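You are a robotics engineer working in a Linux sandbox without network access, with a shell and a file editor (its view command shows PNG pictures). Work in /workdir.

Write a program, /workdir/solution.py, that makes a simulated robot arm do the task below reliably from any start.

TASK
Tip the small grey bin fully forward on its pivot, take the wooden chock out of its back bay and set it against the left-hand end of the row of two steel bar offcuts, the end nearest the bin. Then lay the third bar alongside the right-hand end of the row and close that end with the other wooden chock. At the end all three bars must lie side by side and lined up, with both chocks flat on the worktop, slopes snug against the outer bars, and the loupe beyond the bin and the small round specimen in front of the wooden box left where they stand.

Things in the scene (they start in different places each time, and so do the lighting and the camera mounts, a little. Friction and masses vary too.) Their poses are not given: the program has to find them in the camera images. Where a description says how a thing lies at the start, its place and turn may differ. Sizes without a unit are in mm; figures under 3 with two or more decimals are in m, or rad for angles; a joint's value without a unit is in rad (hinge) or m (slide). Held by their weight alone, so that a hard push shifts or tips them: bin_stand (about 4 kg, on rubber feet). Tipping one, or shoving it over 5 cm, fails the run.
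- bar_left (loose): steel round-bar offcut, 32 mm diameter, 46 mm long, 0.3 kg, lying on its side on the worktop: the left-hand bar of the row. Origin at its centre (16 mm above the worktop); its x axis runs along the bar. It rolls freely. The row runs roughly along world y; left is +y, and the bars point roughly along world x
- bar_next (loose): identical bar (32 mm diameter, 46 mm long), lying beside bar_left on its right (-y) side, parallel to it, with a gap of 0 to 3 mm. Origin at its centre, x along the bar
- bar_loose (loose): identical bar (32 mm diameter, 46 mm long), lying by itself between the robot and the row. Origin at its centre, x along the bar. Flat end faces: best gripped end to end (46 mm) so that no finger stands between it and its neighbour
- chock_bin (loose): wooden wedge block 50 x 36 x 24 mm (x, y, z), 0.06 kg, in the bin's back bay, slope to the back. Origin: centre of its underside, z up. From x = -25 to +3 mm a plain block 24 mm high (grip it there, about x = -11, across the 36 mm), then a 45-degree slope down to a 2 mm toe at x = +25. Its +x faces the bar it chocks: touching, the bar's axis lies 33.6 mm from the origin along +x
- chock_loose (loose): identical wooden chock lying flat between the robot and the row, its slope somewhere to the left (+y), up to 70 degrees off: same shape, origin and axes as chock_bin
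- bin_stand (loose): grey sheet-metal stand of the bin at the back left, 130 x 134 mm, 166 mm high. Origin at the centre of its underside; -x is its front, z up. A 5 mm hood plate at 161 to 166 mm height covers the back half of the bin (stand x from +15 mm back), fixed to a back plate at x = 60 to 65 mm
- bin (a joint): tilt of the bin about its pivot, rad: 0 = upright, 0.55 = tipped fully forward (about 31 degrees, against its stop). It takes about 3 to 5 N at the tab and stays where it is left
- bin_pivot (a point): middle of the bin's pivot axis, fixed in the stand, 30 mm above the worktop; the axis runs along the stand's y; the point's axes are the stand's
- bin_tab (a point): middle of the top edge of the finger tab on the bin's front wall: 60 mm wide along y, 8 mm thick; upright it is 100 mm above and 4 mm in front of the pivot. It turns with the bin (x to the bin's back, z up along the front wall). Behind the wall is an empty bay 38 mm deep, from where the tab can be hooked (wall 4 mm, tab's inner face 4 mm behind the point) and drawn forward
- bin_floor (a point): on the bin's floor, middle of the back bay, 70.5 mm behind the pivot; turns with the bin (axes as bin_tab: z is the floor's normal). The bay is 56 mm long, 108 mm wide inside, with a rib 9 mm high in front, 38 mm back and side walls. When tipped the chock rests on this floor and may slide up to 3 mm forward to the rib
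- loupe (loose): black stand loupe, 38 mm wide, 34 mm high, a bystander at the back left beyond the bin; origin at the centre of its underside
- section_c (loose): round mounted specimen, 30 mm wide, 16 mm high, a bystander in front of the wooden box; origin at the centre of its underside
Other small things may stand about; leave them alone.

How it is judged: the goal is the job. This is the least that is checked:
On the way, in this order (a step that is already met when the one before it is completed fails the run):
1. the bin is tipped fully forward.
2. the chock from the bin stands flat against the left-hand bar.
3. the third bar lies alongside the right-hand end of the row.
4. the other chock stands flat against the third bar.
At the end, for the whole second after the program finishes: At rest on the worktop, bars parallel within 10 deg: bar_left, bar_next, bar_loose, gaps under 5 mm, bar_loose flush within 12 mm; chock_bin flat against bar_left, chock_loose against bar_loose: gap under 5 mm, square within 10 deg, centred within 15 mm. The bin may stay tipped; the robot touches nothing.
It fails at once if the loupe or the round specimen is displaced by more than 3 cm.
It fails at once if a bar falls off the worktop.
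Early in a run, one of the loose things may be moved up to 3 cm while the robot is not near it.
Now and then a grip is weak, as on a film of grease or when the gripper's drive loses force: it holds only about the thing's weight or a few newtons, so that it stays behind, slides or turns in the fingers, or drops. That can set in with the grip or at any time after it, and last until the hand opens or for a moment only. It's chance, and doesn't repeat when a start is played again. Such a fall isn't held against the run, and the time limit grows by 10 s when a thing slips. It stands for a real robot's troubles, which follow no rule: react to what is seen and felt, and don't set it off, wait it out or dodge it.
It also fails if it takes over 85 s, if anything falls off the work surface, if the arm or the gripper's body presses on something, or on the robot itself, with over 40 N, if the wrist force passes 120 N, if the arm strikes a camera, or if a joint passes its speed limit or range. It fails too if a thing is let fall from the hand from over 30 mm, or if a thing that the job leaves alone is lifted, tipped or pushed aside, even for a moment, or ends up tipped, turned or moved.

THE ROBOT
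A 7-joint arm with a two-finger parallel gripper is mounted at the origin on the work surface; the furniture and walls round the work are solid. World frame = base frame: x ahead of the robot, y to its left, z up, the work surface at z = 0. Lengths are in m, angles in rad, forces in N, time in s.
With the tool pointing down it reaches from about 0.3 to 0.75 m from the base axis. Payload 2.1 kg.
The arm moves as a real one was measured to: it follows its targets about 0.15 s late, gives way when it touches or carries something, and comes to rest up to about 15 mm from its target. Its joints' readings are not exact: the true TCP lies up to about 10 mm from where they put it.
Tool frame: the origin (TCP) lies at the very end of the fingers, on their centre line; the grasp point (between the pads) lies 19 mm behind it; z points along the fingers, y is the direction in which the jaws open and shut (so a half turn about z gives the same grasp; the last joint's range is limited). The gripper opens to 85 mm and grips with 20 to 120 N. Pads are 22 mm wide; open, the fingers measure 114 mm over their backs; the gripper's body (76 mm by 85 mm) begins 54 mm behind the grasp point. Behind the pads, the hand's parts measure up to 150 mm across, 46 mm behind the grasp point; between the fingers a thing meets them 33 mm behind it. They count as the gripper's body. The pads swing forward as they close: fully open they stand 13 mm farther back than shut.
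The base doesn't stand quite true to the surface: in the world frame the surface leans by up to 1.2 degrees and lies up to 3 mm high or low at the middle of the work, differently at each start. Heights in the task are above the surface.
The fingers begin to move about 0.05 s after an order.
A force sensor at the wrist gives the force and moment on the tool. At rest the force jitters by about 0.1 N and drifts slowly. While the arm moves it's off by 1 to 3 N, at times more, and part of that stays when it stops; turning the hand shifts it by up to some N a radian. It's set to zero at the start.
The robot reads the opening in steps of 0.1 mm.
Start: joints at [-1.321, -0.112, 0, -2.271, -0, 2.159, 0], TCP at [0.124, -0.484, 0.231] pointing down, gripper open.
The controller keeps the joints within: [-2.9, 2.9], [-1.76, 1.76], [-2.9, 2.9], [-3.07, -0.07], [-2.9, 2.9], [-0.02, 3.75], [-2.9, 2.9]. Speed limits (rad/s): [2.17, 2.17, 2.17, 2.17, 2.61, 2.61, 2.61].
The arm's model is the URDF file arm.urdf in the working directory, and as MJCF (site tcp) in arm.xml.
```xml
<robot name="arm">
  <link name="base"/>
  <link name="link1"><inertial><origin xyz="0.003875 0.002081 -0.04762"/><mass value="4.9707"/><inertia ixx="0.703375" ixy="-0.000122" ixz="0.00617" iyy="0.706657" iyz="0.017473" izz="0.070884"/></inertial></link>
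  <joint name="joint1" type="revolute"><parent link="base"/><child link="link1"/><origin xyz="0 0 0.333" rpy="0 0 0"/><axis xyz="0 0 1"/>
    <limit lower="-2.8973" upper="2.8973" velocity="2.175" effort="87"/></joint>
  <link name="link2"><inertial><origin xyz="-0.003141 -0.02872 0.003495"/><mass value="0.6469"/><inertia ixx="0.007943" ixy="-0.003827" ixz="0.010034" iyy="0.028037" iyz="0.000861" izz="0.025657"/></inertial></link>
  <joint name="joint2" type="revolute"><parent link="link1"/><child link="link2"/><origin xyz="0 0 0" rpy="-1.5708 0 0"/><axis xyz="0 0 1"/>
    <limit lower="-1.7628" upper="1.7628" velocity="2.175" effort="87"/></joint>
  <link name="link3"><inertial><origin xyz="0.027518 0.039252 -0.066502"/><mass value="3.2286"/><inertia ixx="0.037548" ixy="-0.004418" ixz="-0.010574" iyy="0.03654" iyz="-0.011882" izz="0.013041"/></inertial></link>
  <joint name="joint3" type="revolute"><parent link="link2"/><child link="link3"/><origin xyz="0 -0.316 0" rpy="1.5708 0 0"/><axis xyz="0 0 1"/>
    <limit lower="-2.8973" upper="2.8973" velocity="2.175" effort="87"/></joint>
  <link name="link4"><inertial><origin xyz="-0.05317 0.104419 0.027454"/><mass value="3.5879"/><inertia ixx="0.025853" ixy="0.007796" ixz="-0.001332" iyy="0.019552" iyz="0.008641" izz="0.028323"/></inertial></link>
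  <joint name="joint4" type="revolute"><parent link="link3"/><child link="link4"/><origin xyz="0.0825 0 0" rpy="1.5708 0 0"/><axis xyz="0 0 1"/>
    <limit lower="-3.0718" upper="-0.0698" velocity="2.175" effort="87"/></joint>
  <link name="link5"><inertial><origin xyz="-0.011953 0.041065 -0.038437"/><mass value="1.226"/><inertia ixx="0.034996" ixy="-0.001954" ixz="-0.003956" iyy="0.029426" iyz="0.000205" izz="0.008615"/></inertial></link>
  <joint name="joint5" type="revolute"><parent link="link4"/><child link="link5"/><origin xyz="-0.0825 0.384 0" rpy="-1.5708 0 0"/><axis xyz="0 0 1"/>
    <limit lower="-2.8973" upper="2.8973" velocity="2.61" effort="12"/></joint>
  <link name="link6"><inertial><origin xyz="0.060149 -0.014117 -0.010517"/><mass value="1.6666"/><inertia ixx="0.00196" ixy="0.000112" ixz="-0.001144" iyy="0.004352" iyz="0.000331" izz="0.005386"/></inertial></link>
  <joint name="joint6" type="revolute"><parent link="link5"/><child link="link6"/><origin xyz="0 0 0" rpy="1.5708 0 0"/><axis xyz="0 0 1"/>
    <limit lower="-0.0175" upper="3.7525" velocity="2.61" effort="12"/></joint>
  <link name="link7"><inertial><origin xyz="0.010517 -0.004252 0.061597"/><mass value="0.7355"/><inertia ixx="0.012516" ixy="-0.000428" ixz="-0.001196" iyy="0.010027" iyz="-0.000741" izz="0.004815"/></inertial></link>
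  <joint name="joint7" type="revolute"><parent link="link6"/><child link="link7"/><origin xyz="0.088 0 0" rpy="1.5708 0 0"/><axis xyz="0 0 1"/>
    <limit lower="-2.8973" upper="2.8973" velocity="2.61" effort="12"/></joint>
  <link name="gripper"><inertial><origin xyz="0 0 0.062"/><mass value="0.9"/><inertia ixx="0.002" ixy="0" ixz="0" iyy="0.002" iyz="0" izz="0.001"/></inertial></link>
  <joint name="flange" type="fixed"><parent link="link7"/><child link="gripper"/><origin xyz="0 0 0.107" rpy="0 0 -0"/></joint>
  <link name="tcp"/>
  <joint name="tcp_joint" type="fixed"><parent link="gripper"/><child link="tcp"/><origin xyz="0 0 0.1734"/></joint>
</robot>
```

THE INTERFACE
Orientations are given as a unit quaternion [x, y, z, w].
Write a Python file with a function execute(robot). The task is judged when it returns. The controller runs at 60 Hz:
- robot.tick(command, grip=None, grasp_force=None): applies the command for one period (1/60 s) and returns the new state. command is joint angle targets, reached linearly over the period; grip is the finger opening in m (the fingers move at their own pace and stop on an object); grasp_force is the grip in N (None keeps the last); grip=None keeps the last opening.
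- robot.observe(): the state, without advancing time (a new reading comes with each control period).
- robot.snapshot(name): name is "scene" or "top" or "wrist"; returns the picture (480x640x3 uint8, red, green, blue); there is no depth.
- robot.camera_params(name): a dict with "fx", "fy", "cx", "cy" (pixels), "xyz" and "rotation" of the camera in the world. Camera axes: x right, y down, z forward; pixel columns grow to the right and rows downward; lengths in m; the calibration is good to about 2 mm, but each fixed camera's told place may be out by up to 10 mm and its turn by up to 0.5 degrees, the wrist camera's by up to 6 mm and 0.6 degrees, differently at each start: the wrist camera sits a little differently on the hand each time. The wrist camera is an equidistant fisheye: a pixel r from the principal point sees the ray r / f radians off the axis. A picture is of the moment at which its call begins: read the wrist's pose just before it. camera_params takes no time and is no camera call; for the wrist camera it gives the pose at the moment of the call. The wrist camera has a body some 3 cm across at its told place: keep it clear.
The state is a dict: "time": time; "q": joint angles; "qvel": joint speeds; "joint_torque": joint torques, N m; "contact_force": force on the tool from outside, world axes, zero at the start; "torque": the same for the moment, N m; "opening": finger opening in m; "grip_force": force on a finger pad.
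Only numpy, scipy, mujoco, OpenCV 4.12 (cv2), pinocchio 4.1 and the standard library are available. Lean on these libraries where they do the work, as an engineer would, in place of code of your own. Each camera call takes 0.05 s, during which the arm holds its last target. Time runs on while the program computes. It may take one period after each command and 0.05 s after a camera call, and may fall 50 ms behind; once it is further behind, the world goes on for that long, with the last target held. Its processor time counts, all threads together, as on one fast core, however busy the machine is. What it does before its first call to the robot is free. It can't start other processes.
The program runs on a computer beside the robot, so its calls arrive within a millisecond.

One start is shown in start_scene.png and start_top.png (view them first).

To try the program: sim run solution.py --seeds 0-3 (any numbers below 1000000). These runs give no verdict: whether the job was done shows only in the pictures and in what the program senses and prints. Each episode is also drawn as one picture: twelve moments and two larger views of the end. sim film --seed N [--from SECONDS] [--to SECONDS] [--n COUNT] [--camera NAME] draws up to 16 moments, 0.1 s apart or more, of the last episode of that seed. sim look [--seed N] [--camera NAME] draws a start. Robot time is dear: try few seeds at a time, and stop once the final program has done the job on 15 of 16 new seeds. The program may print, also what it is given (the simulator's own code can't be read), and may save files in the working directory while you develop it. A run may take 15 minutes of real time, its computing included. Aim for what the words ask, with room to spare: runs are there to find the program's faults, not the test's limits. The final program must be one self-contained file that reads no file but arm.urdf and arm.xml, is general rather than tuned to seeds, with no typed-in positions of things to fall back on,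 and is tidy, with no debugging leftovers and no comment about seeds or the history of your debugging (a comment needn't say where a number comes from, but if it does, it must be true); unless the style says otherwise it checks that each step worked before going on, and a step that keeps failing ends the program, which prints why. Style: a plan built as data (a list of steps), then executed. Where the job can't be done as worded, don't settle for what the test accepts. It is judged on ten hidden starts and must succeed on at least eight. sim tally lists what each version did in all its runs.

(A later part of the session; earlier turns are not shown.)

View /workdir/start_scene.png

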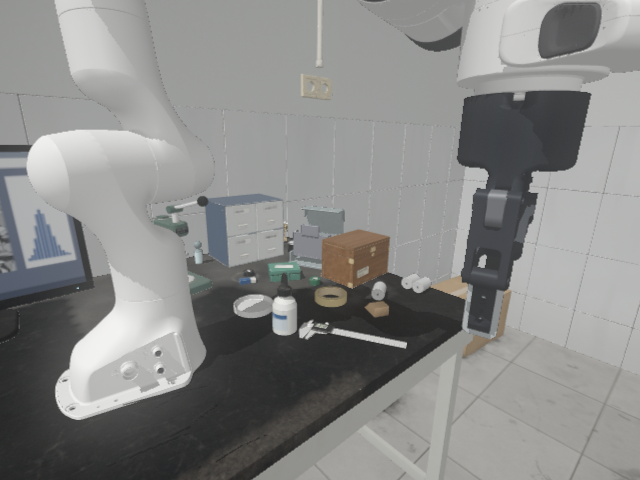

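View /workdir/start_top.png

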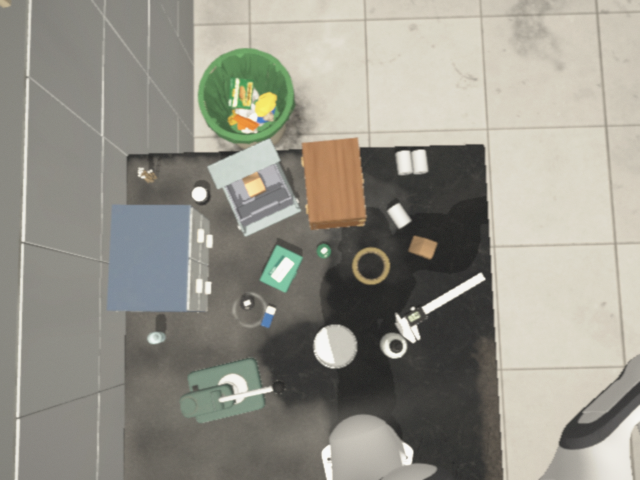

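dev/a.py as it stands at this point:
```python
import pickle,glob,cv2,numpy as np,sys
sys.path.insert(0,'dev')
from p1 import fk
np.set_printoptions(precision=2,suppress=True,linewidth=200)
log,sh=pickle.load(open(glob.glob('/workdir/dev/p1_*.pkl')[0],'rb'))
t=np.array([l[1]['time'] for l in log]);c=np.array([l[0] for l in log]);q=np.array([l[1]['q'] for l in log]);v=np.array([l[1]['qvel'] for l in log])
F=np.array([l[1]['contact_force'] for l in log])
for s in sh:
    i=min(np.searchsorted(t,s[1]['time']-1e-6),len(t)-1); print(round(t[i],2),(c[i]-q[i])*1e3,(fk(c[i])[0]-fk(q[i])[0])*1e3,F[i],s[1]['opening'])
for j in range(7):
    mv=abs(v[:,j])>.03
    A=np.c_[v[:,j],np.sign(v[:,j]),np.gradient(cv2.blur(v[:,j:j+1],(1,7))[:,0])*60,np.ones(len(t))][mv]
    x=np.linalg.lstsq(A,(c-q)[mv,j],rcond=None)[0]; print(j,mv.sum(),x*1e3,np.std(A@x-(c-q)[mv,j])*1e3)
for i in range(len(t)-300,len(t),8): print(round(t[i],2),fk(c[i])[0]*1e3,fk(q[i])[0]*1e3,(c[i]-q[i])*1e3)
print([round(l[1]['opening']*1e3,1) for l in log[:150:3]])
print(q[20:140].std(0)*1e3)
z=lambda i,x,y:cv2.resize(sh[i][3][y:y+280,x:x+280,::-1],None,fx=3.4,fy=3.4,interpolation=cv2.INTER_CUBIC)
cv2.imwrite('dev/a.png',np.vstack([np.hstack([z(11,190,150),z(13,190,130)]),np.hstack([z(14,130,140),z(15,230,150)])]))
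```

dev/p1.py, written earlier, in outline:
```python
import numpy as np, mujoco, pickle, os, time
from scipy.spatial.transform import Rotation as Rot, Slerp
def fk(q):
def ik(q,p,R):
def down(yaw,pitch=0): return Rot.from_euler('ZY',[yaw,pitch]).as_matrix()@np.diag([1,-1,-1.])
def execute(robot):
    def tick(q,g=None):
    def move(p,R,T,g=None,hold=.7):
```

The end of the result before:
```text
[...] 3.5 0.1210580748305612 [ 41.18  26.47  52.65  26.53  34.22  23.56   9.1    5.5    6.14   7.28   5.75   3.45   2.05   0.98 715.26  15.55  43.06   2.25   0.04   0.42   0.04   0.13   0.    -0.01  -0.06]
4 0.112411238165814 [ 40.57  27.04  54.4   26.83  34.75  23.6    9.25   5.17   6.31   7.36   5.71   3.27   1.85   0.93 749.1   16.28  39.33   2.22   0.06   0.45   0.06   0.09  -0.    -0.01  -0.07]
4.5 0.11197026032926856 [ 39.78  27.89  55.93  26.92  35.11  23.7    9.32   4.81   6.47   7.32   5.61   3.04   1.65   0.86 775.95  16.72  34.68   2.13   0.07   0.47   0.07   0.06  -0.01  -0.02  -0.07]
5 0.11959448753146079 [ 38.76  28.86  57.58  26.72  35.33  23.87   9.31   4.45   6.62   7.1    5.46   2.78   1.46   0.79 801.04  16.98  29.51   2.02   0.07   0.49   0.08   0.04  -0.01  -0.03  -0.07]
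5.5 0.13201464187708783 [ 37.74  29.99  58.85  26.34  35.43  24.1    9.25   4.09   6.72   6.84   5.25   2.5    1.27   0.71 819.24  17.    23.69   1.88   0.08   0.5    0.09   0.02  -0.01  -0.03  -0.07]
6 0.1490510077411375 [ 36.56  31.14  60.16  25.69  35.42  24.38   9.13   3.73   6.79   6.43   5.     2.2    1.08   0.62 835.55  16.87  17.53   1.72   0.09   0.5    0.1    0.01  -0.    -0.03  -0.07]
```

```bash
cd /workdir; cat > dev/a.py <<'E'
import pickle,glob,cv2,numpy as np,sys
from scipy.spatial.transform import Rotation as Rot
np.set_printoptions(precision=1,suppress=True,linewidth=200)
log,sh=pickle.load(open(glob.glob('/workdir/dev/p1_*.pkl')[0],'rb'))
off={11:(190,150,0,0),15:(230,150,952,952),13:(190,130,952,0),14:(130,140,0,952)}
def ray(i,u,v,z=True):
    if z: o=off[i];u=(u-o[2]+.5)/3.4-.5+o[0];v=(v-o[3]+.5)/3.4-.5+o[1]
    c=sh[i][2];x=np.array([u-c['cx'],v-c['cy']])/c['fx'];r=np.linalg.norm(x)
    return c['xyz'],Rot.from_quat(c['rotation']).apply(np.r_[x/r*np.sin(r),np.cos(r)])
def tri(o,z=True):
    A=0;b=0;rs=[ray(*k,z) for k in o]
    for p,d in rs: P=np.eye(3)-np.outer(d,d);A=A+P;b=b+P@p
    X=np.linalg.solve(A,b);return X,max(np.linalg.norm(np.cross(X-p,d)) for p,d in rs)
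P=dict(hoodR=[(11,166,783),(15,1150,1783)],hoodL=[(11,756,757),(15,1700,1760),(13,1757,643)],
tabR=[(11,295,457),(15,1285,1520),(13,1198,285),(14,608,1440)],tabL=[(11,576,440),(15,1566,1508),(13,1508,255),(14,755,1600)],
wallR=[(11,190,397),(15,1160,1421),(13,1088,277)],wallL=[(11,692,362),(15,1672,1401),(13,1633,222),(14,793,1582)],
baseR=[(11,208,157),(15,1148,1097),(13,1132,150)],baseL=[(11,670,122),(15,1645,1075),(13,1603,102),(14,820,1362)],
knobR=[(11,195,258),(15,1142,1220),(13,1112,228)],knobL=[(11,692,215),(15,1666,1192),(13,1632,178)],
backR=[(11,280,607),(15,1227,1530),(13,1195,637),(14,232,1387)],backL=[(11,660,585),(13,1628,598),(14,487,1627)],
hoodBL=[(11,745,863),(13,1748,853)],sideR=[(11,215,488),(15,1185,1490),(13,1117,405)],sideL=[(11,682,460),(15,1650,1470),(13,1637,357),(14,700,1620)])
X={k:tri(v) for k,v in P.items()}
y=X['baseL'][0]-X['baseR'][0]+X['wallL'][0]-X['wallR'][0];y[2]=0;y/=np.linalg.norm(y);R=np.c_[np.cross(y,[0,0,1]),y,[0,0,1]]
o=(X['tabL'][0]+X['tabR'][0])/2;o[2]=0;print(o*1e3,np.degrees(np.arctan2(-y[0],y[1])))
for k,(p,e) in X.items(): print(k,R.T@(p-o)*1e3,round(e*1e3,1))
B=dict(FR=[(7,1141-640,747-480),(10,964-640,281),(11,1346-1280,199),(13,56,619-480),(15,1370-1280,710-480)],FL=[(7,1274-640,736-480),(11,1474-1280,214),(13,180,626-480),(15,1524-1280,725-480)],
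BR=[(8,1831-1280,556-480),(11,1381-1280,339),(13,69,800-480),(14,695-640,595-480)],FRbot=[(7,1077-640,702-480),(10,967-640,238),(11,1399-1280,150),(15,1421-1280,627-480)],FLbot=[(7,1192-640,700-480),(11,1507-1280,161),(13,221,620-480),(15,1541-1280,638-480)])
B['BR']=B['BR'][:3]
for k,v in B.items(): p,e=tri(v,False);print(k,p*1e3,round(e*1e3,1))
z=lambda i,x,y:cv2.resize((255*(sh[i][3][y:y+150,x:x+360,::-1]/255)**.6).astype(np.uint8),None,fx=5,fy=5,interpolation=cv2.INTER_CUBIC)
cv2.imwrite('dev/a.png',np.vstack([z(2,170,280),z(4,170,280)]))
E
python3 dev/a.py
```

View /workdir/dev/a.png

```text
[505.1 195.7   0. ] 16.169959555170916
hoodR [ 64.  -63.3 168.3] 2.0
hoodL [ 61.9  66.9 168.7] 3.8
tabR [  0.7 -29.3 131.2] 3.7
tabL [ -0.7  29.3 131.4] 4.4
wallR [  0.8 -56.8 106.1] 3.2
wallL [  1.   57.4 103. ] 4.9
baseR [-14.5 -66.3   9.8] 4.3
baseL [-14.7  66.7   5.5] 6.1
knobR [  1.9 -67.3  40.1] 4.0
knobL [ 0.2 68.9 37.4] 5.1
backR [107.8 -55.7  68.7] 5.3
backL [106.1  56.5  67.4] 2.6
hoodBL [114.4  67.7 164.2] 2.2
sideR [ 28.9 -55.1 106.1] 3.6
sideL [ 29.7  56.9 102.6] 5.2
FR [489.7 -17.  107.9] 4.5
FL [482.7  99.3 104.5] 6.6
BR [647.   -6.1 113.6] 4.9
FRbot [489.4 -18.   -1.9] 5.1
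FLbot [483.3  97.9  -3.7] 5.0
```

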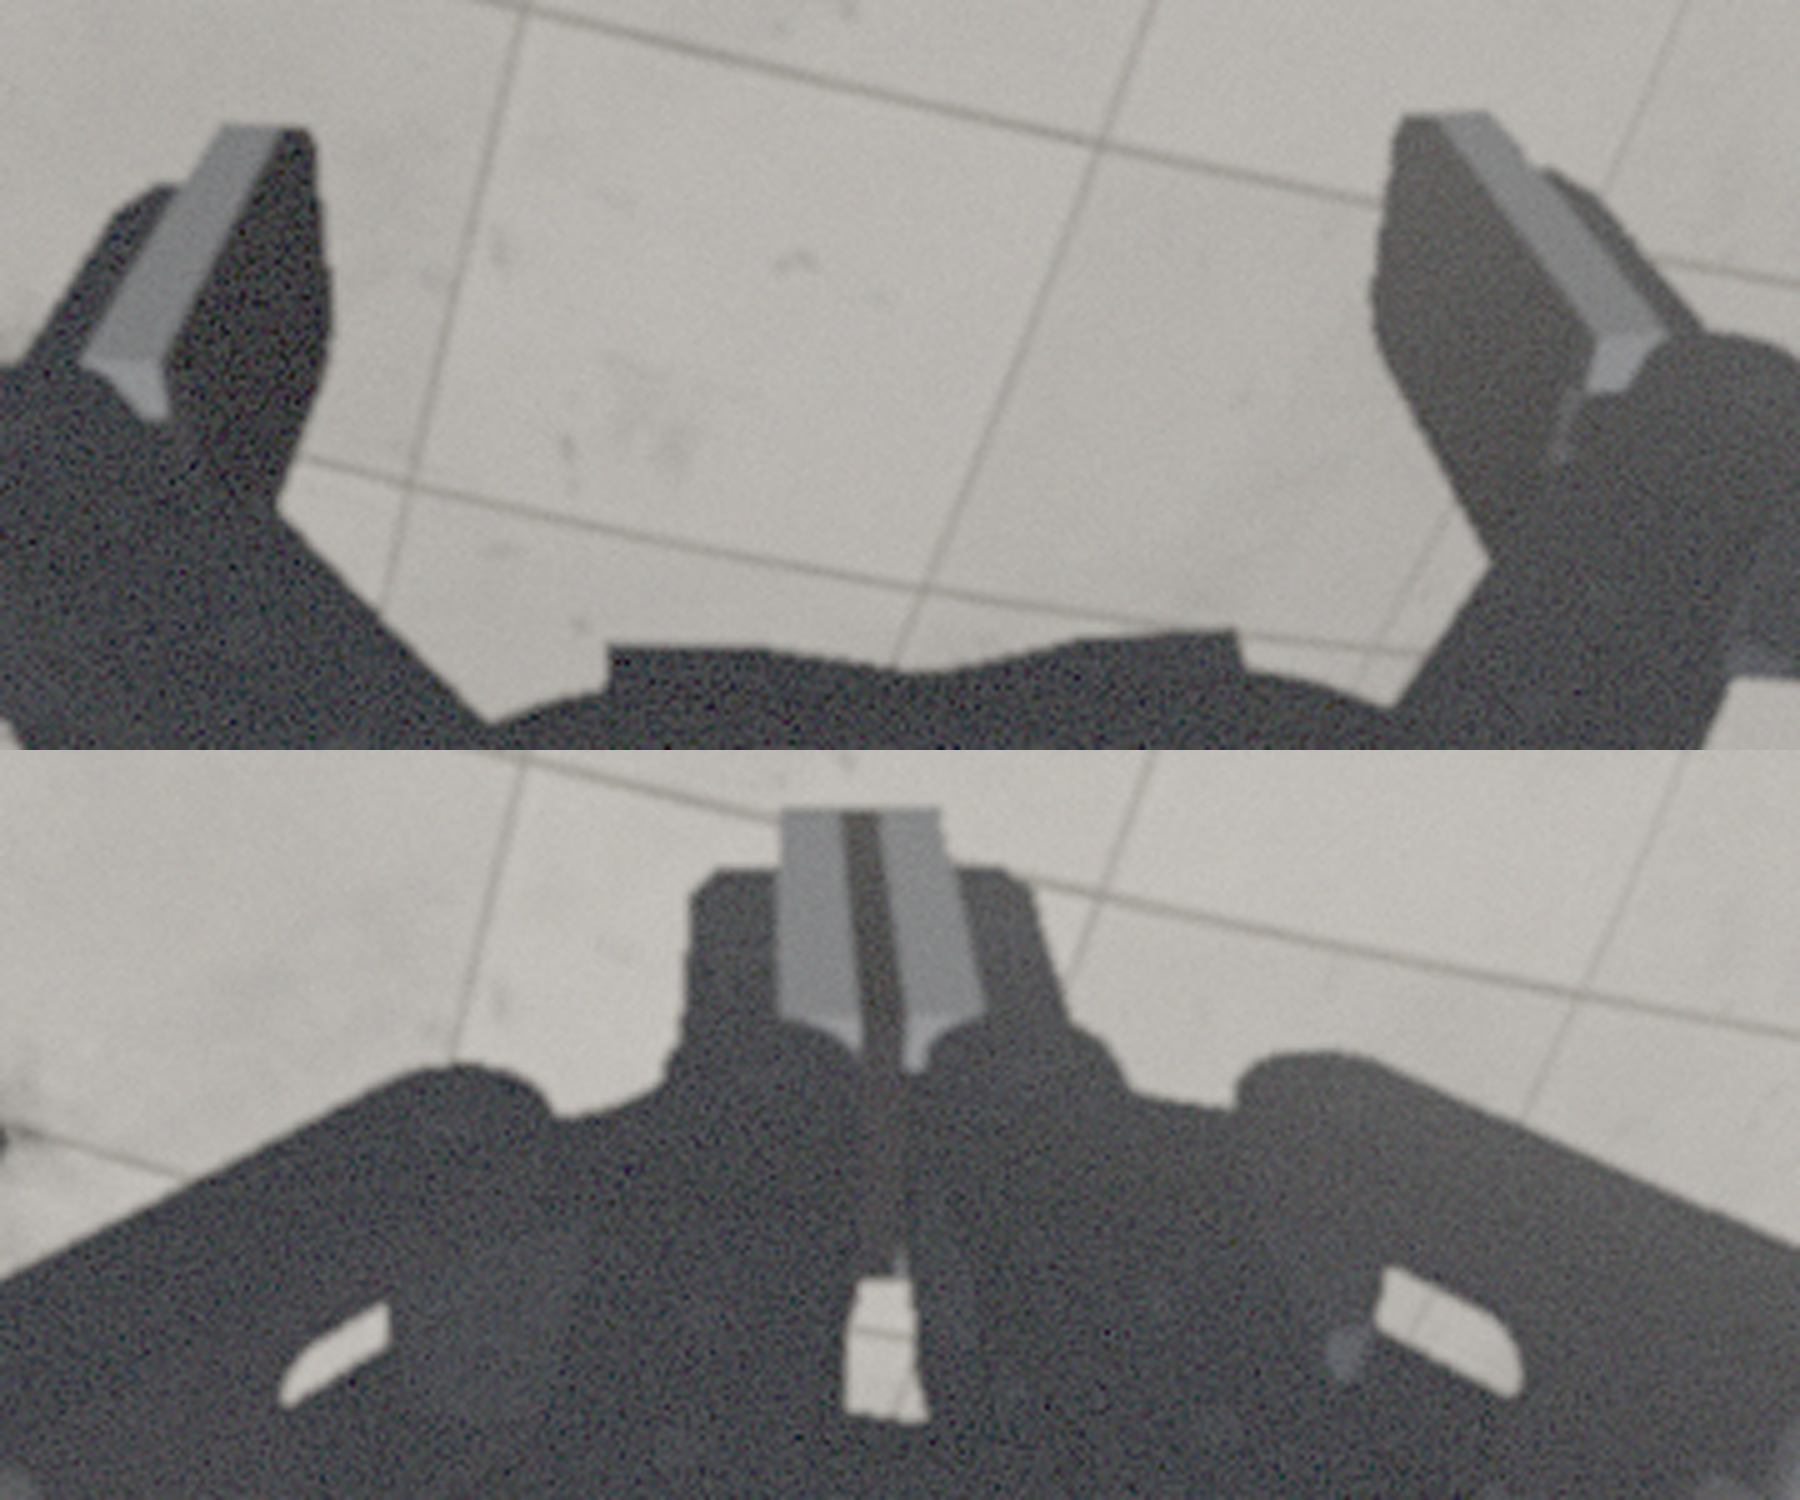

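```bash
cd /workdir; cat > dev/fake.py <<'E'
import numpy as np, mujoco, collections
class Fake:
    def __init__(s,q,fs=1.,delay=4.,seed=0):
        s.m=mujoco.MjModel.from_xml_path('/workdir/arm.xml');s.m.opt.timestep=1/600;s.m.opt.gravity[:]=0
        s.m.opt.integrator=mujoco.mjtIntegrator.mjINT_IMPLICITFAST
        s.m.dof_frictionloss[:]=np.array([.9,1.02,.6,.88,.77,.84,.48])*fs;s.m.opt.noslip_iterations=5
        s.m.dof_solimp[:,:2]=.999;s.m.dof_solref[:,0]=.004
        s.m.dof_damping[:]=[.4,.5,.5,.1,0,0,0]
        s.d=mujoco.MjData(s.m);s.d.qpos[:]=q;s.last=np.array(q);s.buf=collections.deque([np.array(q)]*int(delay*10));s.t=0
        s.off=-np.array([0,.9,0,-.7,-.1,-.1,-.06]);s.rng=np.random.default_rng(seed);s.F=np.zeros(3)
    def observe(s): return dict(time=s.t,q=s.d.qpos+s.rng.normal(0,2e-5,7),qvel=s.d.qvel.copy(),contact_force=np.zeros(3),opening=.085,grip_force=0,torque=np.zeros(3))
    def tick(s,c,grip=None,grasp_force=None):
        c=np.array(c);J=np.zeros((6,7))
        for i in range(10):
            s.buf.append(s.last+(c-s.last)*(i+1)/10);u=s.buf.popleft()
            mujoco.mj_step1(s.m,s.d);mujoco.mj_jac(s.m,s.d,J[:3],J[3:],s.d.xpos[-1],s.m.nbody-1)
            K=np.diag([40,30,50,25,35,25,10.])+J.T@np.diag([750]*3+[15]*3)@J;D=np.diag([4,6,5,5,3,2,1.])+J.T@np.diag([37]*3+[2]*3)@J
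            s.d.qfrc_applied[:]=K@(u-s.d.qpos)-D@s.d.qvel+s.off+s.d.qfrc_bias*0+J[:3].T@s.F
            mujoco.mj_step2(s.m,s.d)
        s.last=c;s.t+=1/60;return s.observe()
if __name__=='__main__':
    import pickle,glob
    np.set_printoptions(precision=1,suppress=True)
    log,sh=pickle.load(open(glob.glob('/workdir/dev/p1_*.pkl')[0],'rb'))
    for dl in (3.5,4,4.5,5):
        f=Fake(log[0][1]['q'],delay=dl);E=[];t=log[0][1]['time']-1/60
        for c,s in log:
            while t<s['time']-1.5/60: f.tick(f.last);t+=1/60
            E.append(f.tick(c)['q']-s['q']);t+=1/60
        print(dl,np.std(E,0)*1e3,np.std(E[-280:],0)*1e3)
E
python3 dev/fake.py
cat > dev/servo.py <<'E'
import sys;sys.path.insert(0,'dev')
import numpy as np,mujoco,itertools
from fake import Fake
from p1 import fk,ik,down,m,d
from scipy.spatial.transform import Rotation as Rot,Slerp
np.set_printoptions(precision=2,suppress=True,linewidth=200)
FR=np.array([.9,1.,.6,.9,.77,.85,.48])
def run(G=1,ki=3,fe=.5,eps=.002,ff=.9,fs=1,delay=4.5,LEAD=4,veps=.01):
    q=ik(np.array([0,0,0,-2.2,0,2.2,1.]),np.array([.5,-.1,.15]),down(-1.2));f=Fake(q,fs,delay);s=f.observe()
    hist=[q]*(LEAD+2);I=np.zeros(7);res=[];J=np.zeros((6,7));M=np.zeros((7,7))
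    def tick(qd):
        nonlocal s,I
        hist.append(qd);v=(hist[-1]-hist[-2])*60;a=(hist[-1]-2*hist[-2]+hist[-3])*3600
        e=hist[-2-LEAD]-s['q']
        fk(qd);mujoco.mj_comPos(m,d);mujoco.mj_makeM(m,d);Ma=np.zeros(7);mujoco.mj_mulM(m,d,Ma,a);mujoco.mj_jac(m,d,J[:3],J[3:],d.xpos[-1],m.nbody-1)
        K=np.diag([40,30,50,25,35,25,10.])+J.T@np.diag([750]*3+[15]*3)@J;D=np.diag([4.4,6.5,5.5,5,3,2,1.])+J.T@np.diag([37]*3+[2]*3)@J
        I=I+ki/60*K@e
        w=np.tanh(v/veps)
        tau=Ma+D@v+FR*(ff*w+fe*(1-abs(w))*np.tanh(e/eps))+I
        s=f.tick(qd+G*e+np.linalg.solve(K,tau))
        return (fk(s['q'])[0]-fk(hist[-1-LEAD])[0])*1e3
    for p,R,T in [([.45,.2,.2],down(.2,-.3),1.8),([.5,.2,.12],down(.2,-.3),.8),([.56,-.08,.06],down(-1.5),2),([.563,-.082,.06],down(-1.5),.4),([.563,-.082,.01],down(-1.5),1.2),([.563,-.088,.01],down(-1.5),.8),([.44,-.15,.05],down(-2.2),1.2),([.44,-.15,.005],down(-2.2),.7)]:
        p0,R0=fk(hist[-1]);sl=Slerp([0,1],Rot.from_matrix([R0,R]));n=int(T*60);E=[]
        for i in range(1,n+1):
            u=i/n;u=u**3*(10-15*u+6*u*u);E.append(tick(ik(hist[-1],p0+u*(np.array(p)-p0),sl(u).as_matrix())))
        H=[tick(hist[-1]) for i in range(48)]
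        nr=np.linalg.norm;res.append([nr(E,axis=1).max(),nr(H[12]),nr(H[24]),nr(H[-1]),nr(H[15]-H[12])])
    return np.array(res)
def job(k): return k,np.mean([run(**k,fs=fs)[1:] for fs in (.7,1,1.3)],(0,1))
if __name__=='__main__':
    from multiprocessing import Pool
    ks=[dict(G=G,ki=ki,fe=fe,eps=eps,ff=ff) for G in (0,.5,1) for ki in (1.5,4) for fe,eps in ((0,1),(.4,.001),(.7,.002)) for ff in (.8,)]
    for k,r in Pool(4).map(job,ks): print(k,r)
E
OMP_NUM_THREADS=1 python3 dev/servo.py
```

```text
3.5 [ 2.6  4.6  1.3  3.8  4.6  3.8 17.1] [0.4 1.6 0.1 0.8 0.9 0.1 0.8]
4 [ 1.4  3.7  1.3  2.4  2.9  2.7 13.1] [0.5 1.6 0.1 0.8 0.7 0.1 0.6]
4.5 [ 1.5  3.3  1.2  1.3  1.9  2.2 10.8] [0.5 1.7 0.1 0.8 0.5 0.1 0.5]
5 [ 2.7  3.3  1.2  1.6  2.9  2.7 11.2] [0.5 1.7 0.1 0.9 0.4 0.1 0.5]
{'G': 0, 'ki': 1.5, 'fe': 0, 'eps': 1, 'ff': 0.8} [2.97 1.15 1.12 1.   0.03]
{'G': 0, 'ki': 1.5, 'fe': 0.4, 'eps': 0.001, 'ff': 0.8} [2.73 1.   0.89 0.78 0.04]
{'G': 0, 'ki': 1.5, 'fe': 0.7, 'eps': 0.002, 'ff': 0.8} [2.64 0.84 0.74 0.67 0.07]
{'G': 0, 'ki': 4, 'fe': 0, 'eps': 1, 'ff': 0.8} [3.86 1.82 1.44 1.1  0.15]
{'G': 0, 'ki': 4, 'fe': 0.4, 'eps': 0.001, 'ff': 0.8} [2.89 1.19 0.98 0.55 0.24]
{'G': 0, 'ki': 4, 'fe': 0.7, 'eps': 0.002, 'ff': 0.8} [2.67 1.01 0.93 0.48 0.26]
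{'G': 0.5, 'ki': 1.5, 'fe': 0, 'eps': 1, 'ff': 0.8} [2.64 0.97 0.94 0.85 0.02]
{'G': 0.5, 'ki': 1.5, 'fe': 0.4, 'eps': 0.001, 'ff': 0.8} [2.44 0.72 0.68 0.64 0.05]
{'G': 0.5, 'ki': 1.5, 'fe': 0.7, 'eps': 0.002, 'ff': 0.8} [2.35 0.66 0.61 0.56 0.05]
{'G': 0.5, 'ki': 4, 'fe': 0, 'eps': 1, 'ff': 0.8} [3.09 1.21 0.97 0.62 0.11]
{'G': 0.5, 'ki': 4, 'fe': 0.4, 'eps': 0.001, 'ff': 0.8} [2.71 0.95 0.74 0.46 0.14]
{'G': 0.5, 'ki': 4, 'fe': 0.7, 'eps': 0.002, 'ff': 0.8} [2.57 0.93 0.68 0.45 0.18]
{'G': 1, 'ki': 1.5, 'fe': 0, 'eps': 1, 'ff': 0.8} [2.09 0.72 0.7  0.63 0.04]
{'G': 1, 'ki': 1.5, 'fe': 0.4, 'eps': 0.001, 'ff': 0.8} [2.07 0.6  0.6  0.54 0.09]
{'G': 1, 'ki': 1.5, 'fe': 0.7, 'eps': 0.002, 'ff': 0.8} [2.04 0.59 0.54 0.52 0.1 ]
{'G': 1, 'ki': 4, 'fe': 0, 'eps': 1, 'ff': 0.8} [2.68 1.13 1.08 0.74 0.35]
{'G': 1, 'ki': 4, 'fe': 0.4, 'eps': 0.001, 'ff': 0.8} [59.12 43.62 59.46 62.02 41.9 ]
{'G': 1, 'ki': 4, 'fe': 0.7, 'eps': 0.002, 'ff': 0.8} [298.88 227.06 173.88 248.44 193.54]
```

```bash
cd /workdir; cat > dev/vis.py <<'E'
import itertools
from dataclasses import dataclass, field
from functools import cached_property

import cv2
import mujoco
import numpy as np
from scipy.optimize import least_squares
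from scipy.spatial import ConvexHull
from scipy.spatial.transform import Rotation

cv2.setNumThreads(1)
MM = 1e-3


# ---------------------------------------------------------------- poses and shapes

def pose(xyz=(0, 0, 0), yaw=0.0, pitch=0.0, roll=0.0):
    T = np.eye(4)
    T[:3, :3] = Rotation.from_euler("ZYX", [yaw, pitch, roll]).as_matrix()
    T[:3, 3] = xyz
    return T


def nudge(delta):
    """The pose for a shift delta[:3] and a rotation vector delta[3:]."""
    T = np.eye(4)
    T[:3, :3] = cv2.Rodrigues(np.array(delta[3:], float))[0]
    T[:3, 3] = delta[:3]
    return T


def apply(T, points):
    return points @ T[:3, :3].T + T[:3, 3]


def yaw_of(T):
    return np.arctan2(T[1, 0], T[0, 0])


def unit(v):
    return v / (np.linalg.norm(v, axis=-1, keepdims=True) + 1e-12)


inv = np.linalg.inv


def block(xs, ys, zs):
    return np.array(list(itertools.product(xs, ys, zs)), float)


class Shape:
    """A union of convex solids, given by their corners in mm, with points along their edges."""

    def __init__(self, solids, spacing=4.0, look="grey"):
        self.look = look
        self.corners = np.vstack(solids) * MM
        self.faces, rows = [], []
        for corners in solids:
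            hull = ConvexHull(corners * MM)
            self.faces.append(np.unique(hull.equations.round(7), axis=0))
            normals = hull.equations[:, :3]
            for i, k in np.ndindex(hull.neighbors.shape):
                j = hull.neighbors[i, k]
                if i < j and normals[i] @ normals[j] < 0.9999:
                    a, b = hull.points[np.delete(hull.simplices[i], k)]
                    count = max(1, round(np.linalg.norm(b - a) / (spacing * MM)))
                    rows += [(a + (b - a) * (n + 0.5) / count, unit(b - a), normals[i], normals[j])
                             for n in range(count)]
        self.points, self.tangents, self.normals_a, self.normals_b = np.array(rows).transpose(1, 0, 2)

    def blocks(self, eye, points, margin=0.0, reach=1.0):
        """Which lines from eye to points (own frame), drawn out to `reach` lengths, meet the shape."""
        hit = np.zeros(len(points), bool)
        for faces in self.faces:
            slope = (points - eye) @ faces[:, :3].T
            at = (margin - faces[:, 3] - faces[:, :3] @ eye) / np.where(abs(slope) < 1e-12, 1e-12, slope)
            enter = np.where(slope < 0, at, 0).max(1)
            leave = np.where(slope < 0, reach, at).min(1)
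            hit |= enter < np.minimum(leave, reach)
        return hit

    def distance(self, points):
        """A lower bound of the distance from points (own frame) to the shape."""
        return min((points @ faces[:, :3].T + faces[:, 3]).max(1).min() for faces in self.faces)


@dataclass(eq=False)
class Thing:
    name: str
    shape: Shape
    T: np.ndarray


CHOCK = Shape([np.array([(x, y, z) for x, z in [(-25, 0), (-25, 24), (3, 24), (25, 2), (25, 0)]
                         for y in (-18, 18)], float)], 2.5, "wood")
BAR = Shape([np.array([(x, 16 * np.cos(a), 16 * np.sin(a)) for x in (-23, 23)
                       for a in np.arange(32) * np.pi / 16])], 3.0, "steel")
STAND = Shape([block((15, 65), (-67, 67), (161, 166)), block((60, 65), (-67, 67), (6, 161)),
               block((-65, 65), (-67, 67), (0, 6))], 6.0)
BIN = Shape([block((-8, 0), (-30, 30), (92, 100)), block((-4, 0), (-58, 58), (0, 75)),
             block((98.5, 102.5), (-58, 58), (0, 38)), block((0, 102.5), (-58, 58), (-4, 0))]
            + [block((0, 98.5), (54 * s, 58 * s), (0, 38)) for s in (-1, 1)]
            + [block((0, 25), (54 * s, 58 * s), (38, 75)) for s in (-1, 1)], 6.0)
PIVOT = pose((-45 * MM, 0, 30 * MM))


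def pad_retreat(opening):
    """How far the pads stand behind the TCP: they swing on links 57.5 mm long."""
    return 0.0572 - np.sqrt(0.0575 ** 2 - (opening / 2 - 0.0057) ** 2)


def pad_solids(opening):
    y, z = opening / 2 / MM, -pad_retreat(opening) / MM
    return [block((-11, 11), (s * y, s * (y + 6.6)), (z - 37.5, z)) for s in (-1, 1)]


def finger_solids(opening):
    y, z = opening / 2 / MM, -pad_retreat(opening) / MM
    solids = pad_solids(opening)
    for s in (-1, 1):
        solids.append(block((-8, 8), (s * (y + 6), s * (y + 14.5)), (z - 45, z - 18)))
        solids.append(np.vstack([block((-20, 20), (s * (y + 1), s * (y + 14)), (z - 50, z - 39)),
                                 block((-14, 14), (s * (y + 32),), (z - 56, z - 45)),
                                 block((-20, 20), (s * 7, s * 68), (-110,))]))
    return solids


# ---------------------------------------------------------------- pictures

class View:
    """One picture with its camera; `hand` is the tool's pose for a wrist picture."""

    def __init__(self, image, params, T, hand=None, opening=None):
        self.image, self.T, self.hand, self.opening = image, T, hand, opening
        self.focal = np.array([params["fx"], params["fy"]])
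        self.centre = np.array([params["cx"], params["cy"]])
        self.fisheye = hand is not None
        smooth = cv2.GaussianBlur(image.astype(np.float32), (0, 0), 0.8)
        grey = cv2.cvtColor(smooth, cv2.COLOR_RGB2GRAY)
        self.channel = {"grey": grey, "steel": grey, "wood": smooth[..., 0] - smooth[..., 2]}

    @cached_property
    def fingers(self):
        return Thing("fingers", Shape(finger_solids(self.opening), 200), self.hand)

    def project(self, points):
        p = (points - self.T[:3, 3]) @ self.T[:3, :3]
        if self.fisheye:
            r = np.hypot(p[..., 0], p[..., 1]) + 1e-12
            scale = np.arctan2(r, p[..., 2]) / r
        else:
            scale = 1 / p[..., 2]
        return p[..., :2] * scale[..., None] * self.focal + self.centre

    def sample(self, channel, pixels):
        flat = pixels.reshape(len(pixels), -1, 2).astype(np.float32)
        return cv2.remap(channel, flat, None, cv2.INTER_LINEAR,
                         borderMode=cv2.BORDER_REPLICATE).reshape(pixels.shape[:-1])

    def edges(self, thing, others=(), mask_fingers=True):
        """The thing's visible edge points (own frame), with their pixels and outward image normals."""
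        shape = thing.shape
        eye = apply(inv(thing.T), self.T[:3, 3])
        front_a = ((eye - shape.points) * shape.normals_a).sum(1) > 0
        front_b = ((eye - shape.points) * shape.normals_b).sum(1) > 0
        keep = np.flatnonzero(front_a | front_b if shape.look == "grey" else front_a != front_b)
        if len(shape.faces) > 1:
            lifted = shape.points[keep] + 0.3 * MM * (shape.normals_a + shape.normals_b)[keep]
            keep = keep[~shape.blocks(eye, lifted, 0.1 * MM)]
        points = shape.points[keep]
        world = apply(thing.T, points)
        pixels = self.project(world)
        along = unit(self.project(apply(thing.T, points + 1e-4 * shape.tangents[keep])) - pixels)
        outward = self.project(apply(thing.T, points + 1e-4 * (shape.normals_a + shape.normals_b)[keep])) - pixels
        normals = along[:, ::-1] * (1, -1)
        normals *= np.where((normals * outward).sum(1) < 0, -1, 1)[:, None]
        seen = ((pixels > 6) & (pixels < (634, 400 if self.fisheye else 474))).all(1)
        for other in [*others, *([self.fingers] if self.fisheye and mask_fingers else [])]:
            if other is thing:
                continue
            # An outline only shows against a different background.
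            alike = shape.look == "steel" or (shape.look == other.shape.look == "wood")
            margin = 1.0 * MM if alike or other.name == "fingers" else 0.0
            local = inv(other.T)
            seen &= ~other.shape.blocks(apply(local, self.T[:3, 3]), apply(local, world), margin,
                                        3.0 if alike else 1.0)
        return points[seen], pixels[seen], normals[seen]

    def contrast(self, look, pixels, normals, span=0.5):
        """The step in the picture across an edge, from inside to outside."""
        channel = self.channel[look]
        step = self.sample(channel, pixels - span * normals) - self.sample(channel, pixels + span * normals)
        return abs(step) if look == "grey" else step

    def match(self, thing, others, reach, mask_fingers=True):
        """Pairs the thing's edge points with the picture's edges up to `reach` pixels away."""
        points, pixels, normals = self.edges(thing, others, mask_fingers)
        if not len(points):
            return points, pixels, normals, np.zeros(0, bool)
        offsets = np.arange(-reach - 0.5, reach + 1, 0.5)
        step = self.contrast(thing.shape.look, pixels[:, None] + offsets[:, None] * normals[:, None],
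                             normals[:, None])
        left, mid, right = step[:, :-2], step[:, 1:-1], step[:, 2:]
        merit = np.where((mid >= left) & (mid > right) & (mid > 2.0), np.sqrt(abs(mid)), 0)
        merit = merit * np.exp(-0.5 * (offsets[1:-1] / reach) ** 2)
        best = np.arange(len(points)), merit.argmax(1)
        bend = np.minimum(left[best] - 2 * mid[best] + right[best], -1e-6)
        shift = offsets[1:-1][best[1]] + 0.25 * (left[best] - right[best]) / bend
        return points, pixels + shift[:, None] * normals, normals, merit[best] > 0
E
cat > dev/t1.py <<'E'
import sys,pickle,glob;sys.path.insert(0,'dev')
from vis import *
from p1 import fk
np.set_printoptions(precision=2,suppress=True,linewidth=200)
log,sh=pickle.load(open(glob.glob('/workdir/dev/p1_*.pkl')[0],'rb'))
def mk(i,fix=np.eye(4)):
    n,s,c,im=sh[i];T=np.eye(4);T[:3,:3]=Rotation.from_quat(c['rotation']).as_matrix();T[:3,3]=c['xyz']
    H=np.eye(4);H[:3,3],H[:3,:3]=fk(s['q'])
    return View(im,c,H@fix@inv(H)@T,H,s['opening'])
def draw(v,things,Z=4,mf=True,pad=25,reach=3):
    P=np.vstack([v.edges(t,things,mf)[1] for t in things]);lo=np.maximum(P.min(0).astype(int)-pad,0);hi=P.max(0).astype(int)+pad
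    im=cv2.resize((255*(v.image[lo[1]:hi[1],lo[0]:hi[0],::-1]/255)**.7).astype(np.uint8),None,fx=Z,fy=Z,interpolation=cv2.INTER_CUBIC)
    for t in things:
        for p in v.edges(t,things,mf)[1]: cv2.circle(im,tuple(((p-lo+.5)*Z-.5).round().astype(int)),1,(0,0,255),-1)
    return im
def tile(ims,w=1900):
    rows=[];cur=[]
    for i in ims:
        if cur and sum(k.shape[1] for k in cur)+i.shape[1]>w: rows.append(cur);cur=[]
        cur.append(i[:,:w])
    rows.append(cur);out=[]
    for r in rows:
        h=max(k.shape[0] for k in r);a=np.hstack([np.pad(k,((0,h-k.shape[0]),(0,0),(0,0))) for k in r]);out.append(np.pad(a,((0,0),(0,w-a.shape[1]),(0,0))))
    return np.vstack(out)
if __name__=='__main__':
  ims=[]
  for i in (2,3,4,5):
    v=mk(i);t=Thing('pads',Shape(pad_solids(v.opening),1.5),v.hand.copy())
    x=np.zeros(6)
    for reach in (16,12,8,4,2,2):
        p,px,n,ok=v.match(t,[],reach,False)
        f=lambda x:np.r_[((v.project(apply(v.hand@nudge(x),p[ok]))-px[ok])*n[ok]).sum(1),x[3:]/.0005]
        x=least_squares(f,x,loss='cauchy',f_scale=reach/4,x_scale=1e-3).x;t.T=v.hand@nudge(x)
    print(x*1e3,np.median(abs(f(x))));ims.append(draw(v,[t],5,False))
  cv2.imwrite('dev/a.png',tile(ims))
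E
python3 dev/t1.py
```

View /workdir/dev/a.png

```text
[  -0.74    3.48   -2.08 -151.8    -0.01  129.57] 0.8850386797555772
[  0.38   3.68  -0.62 -20.3   -0.02  45.66] 0.5818043878134791
[39.9  -5.09 53.05  0.03  0.    0.01] 0.3348684050899521
[  -0.63    3.22   -2.05 -137.27    0.    128.94] 0.9448636054893773
```

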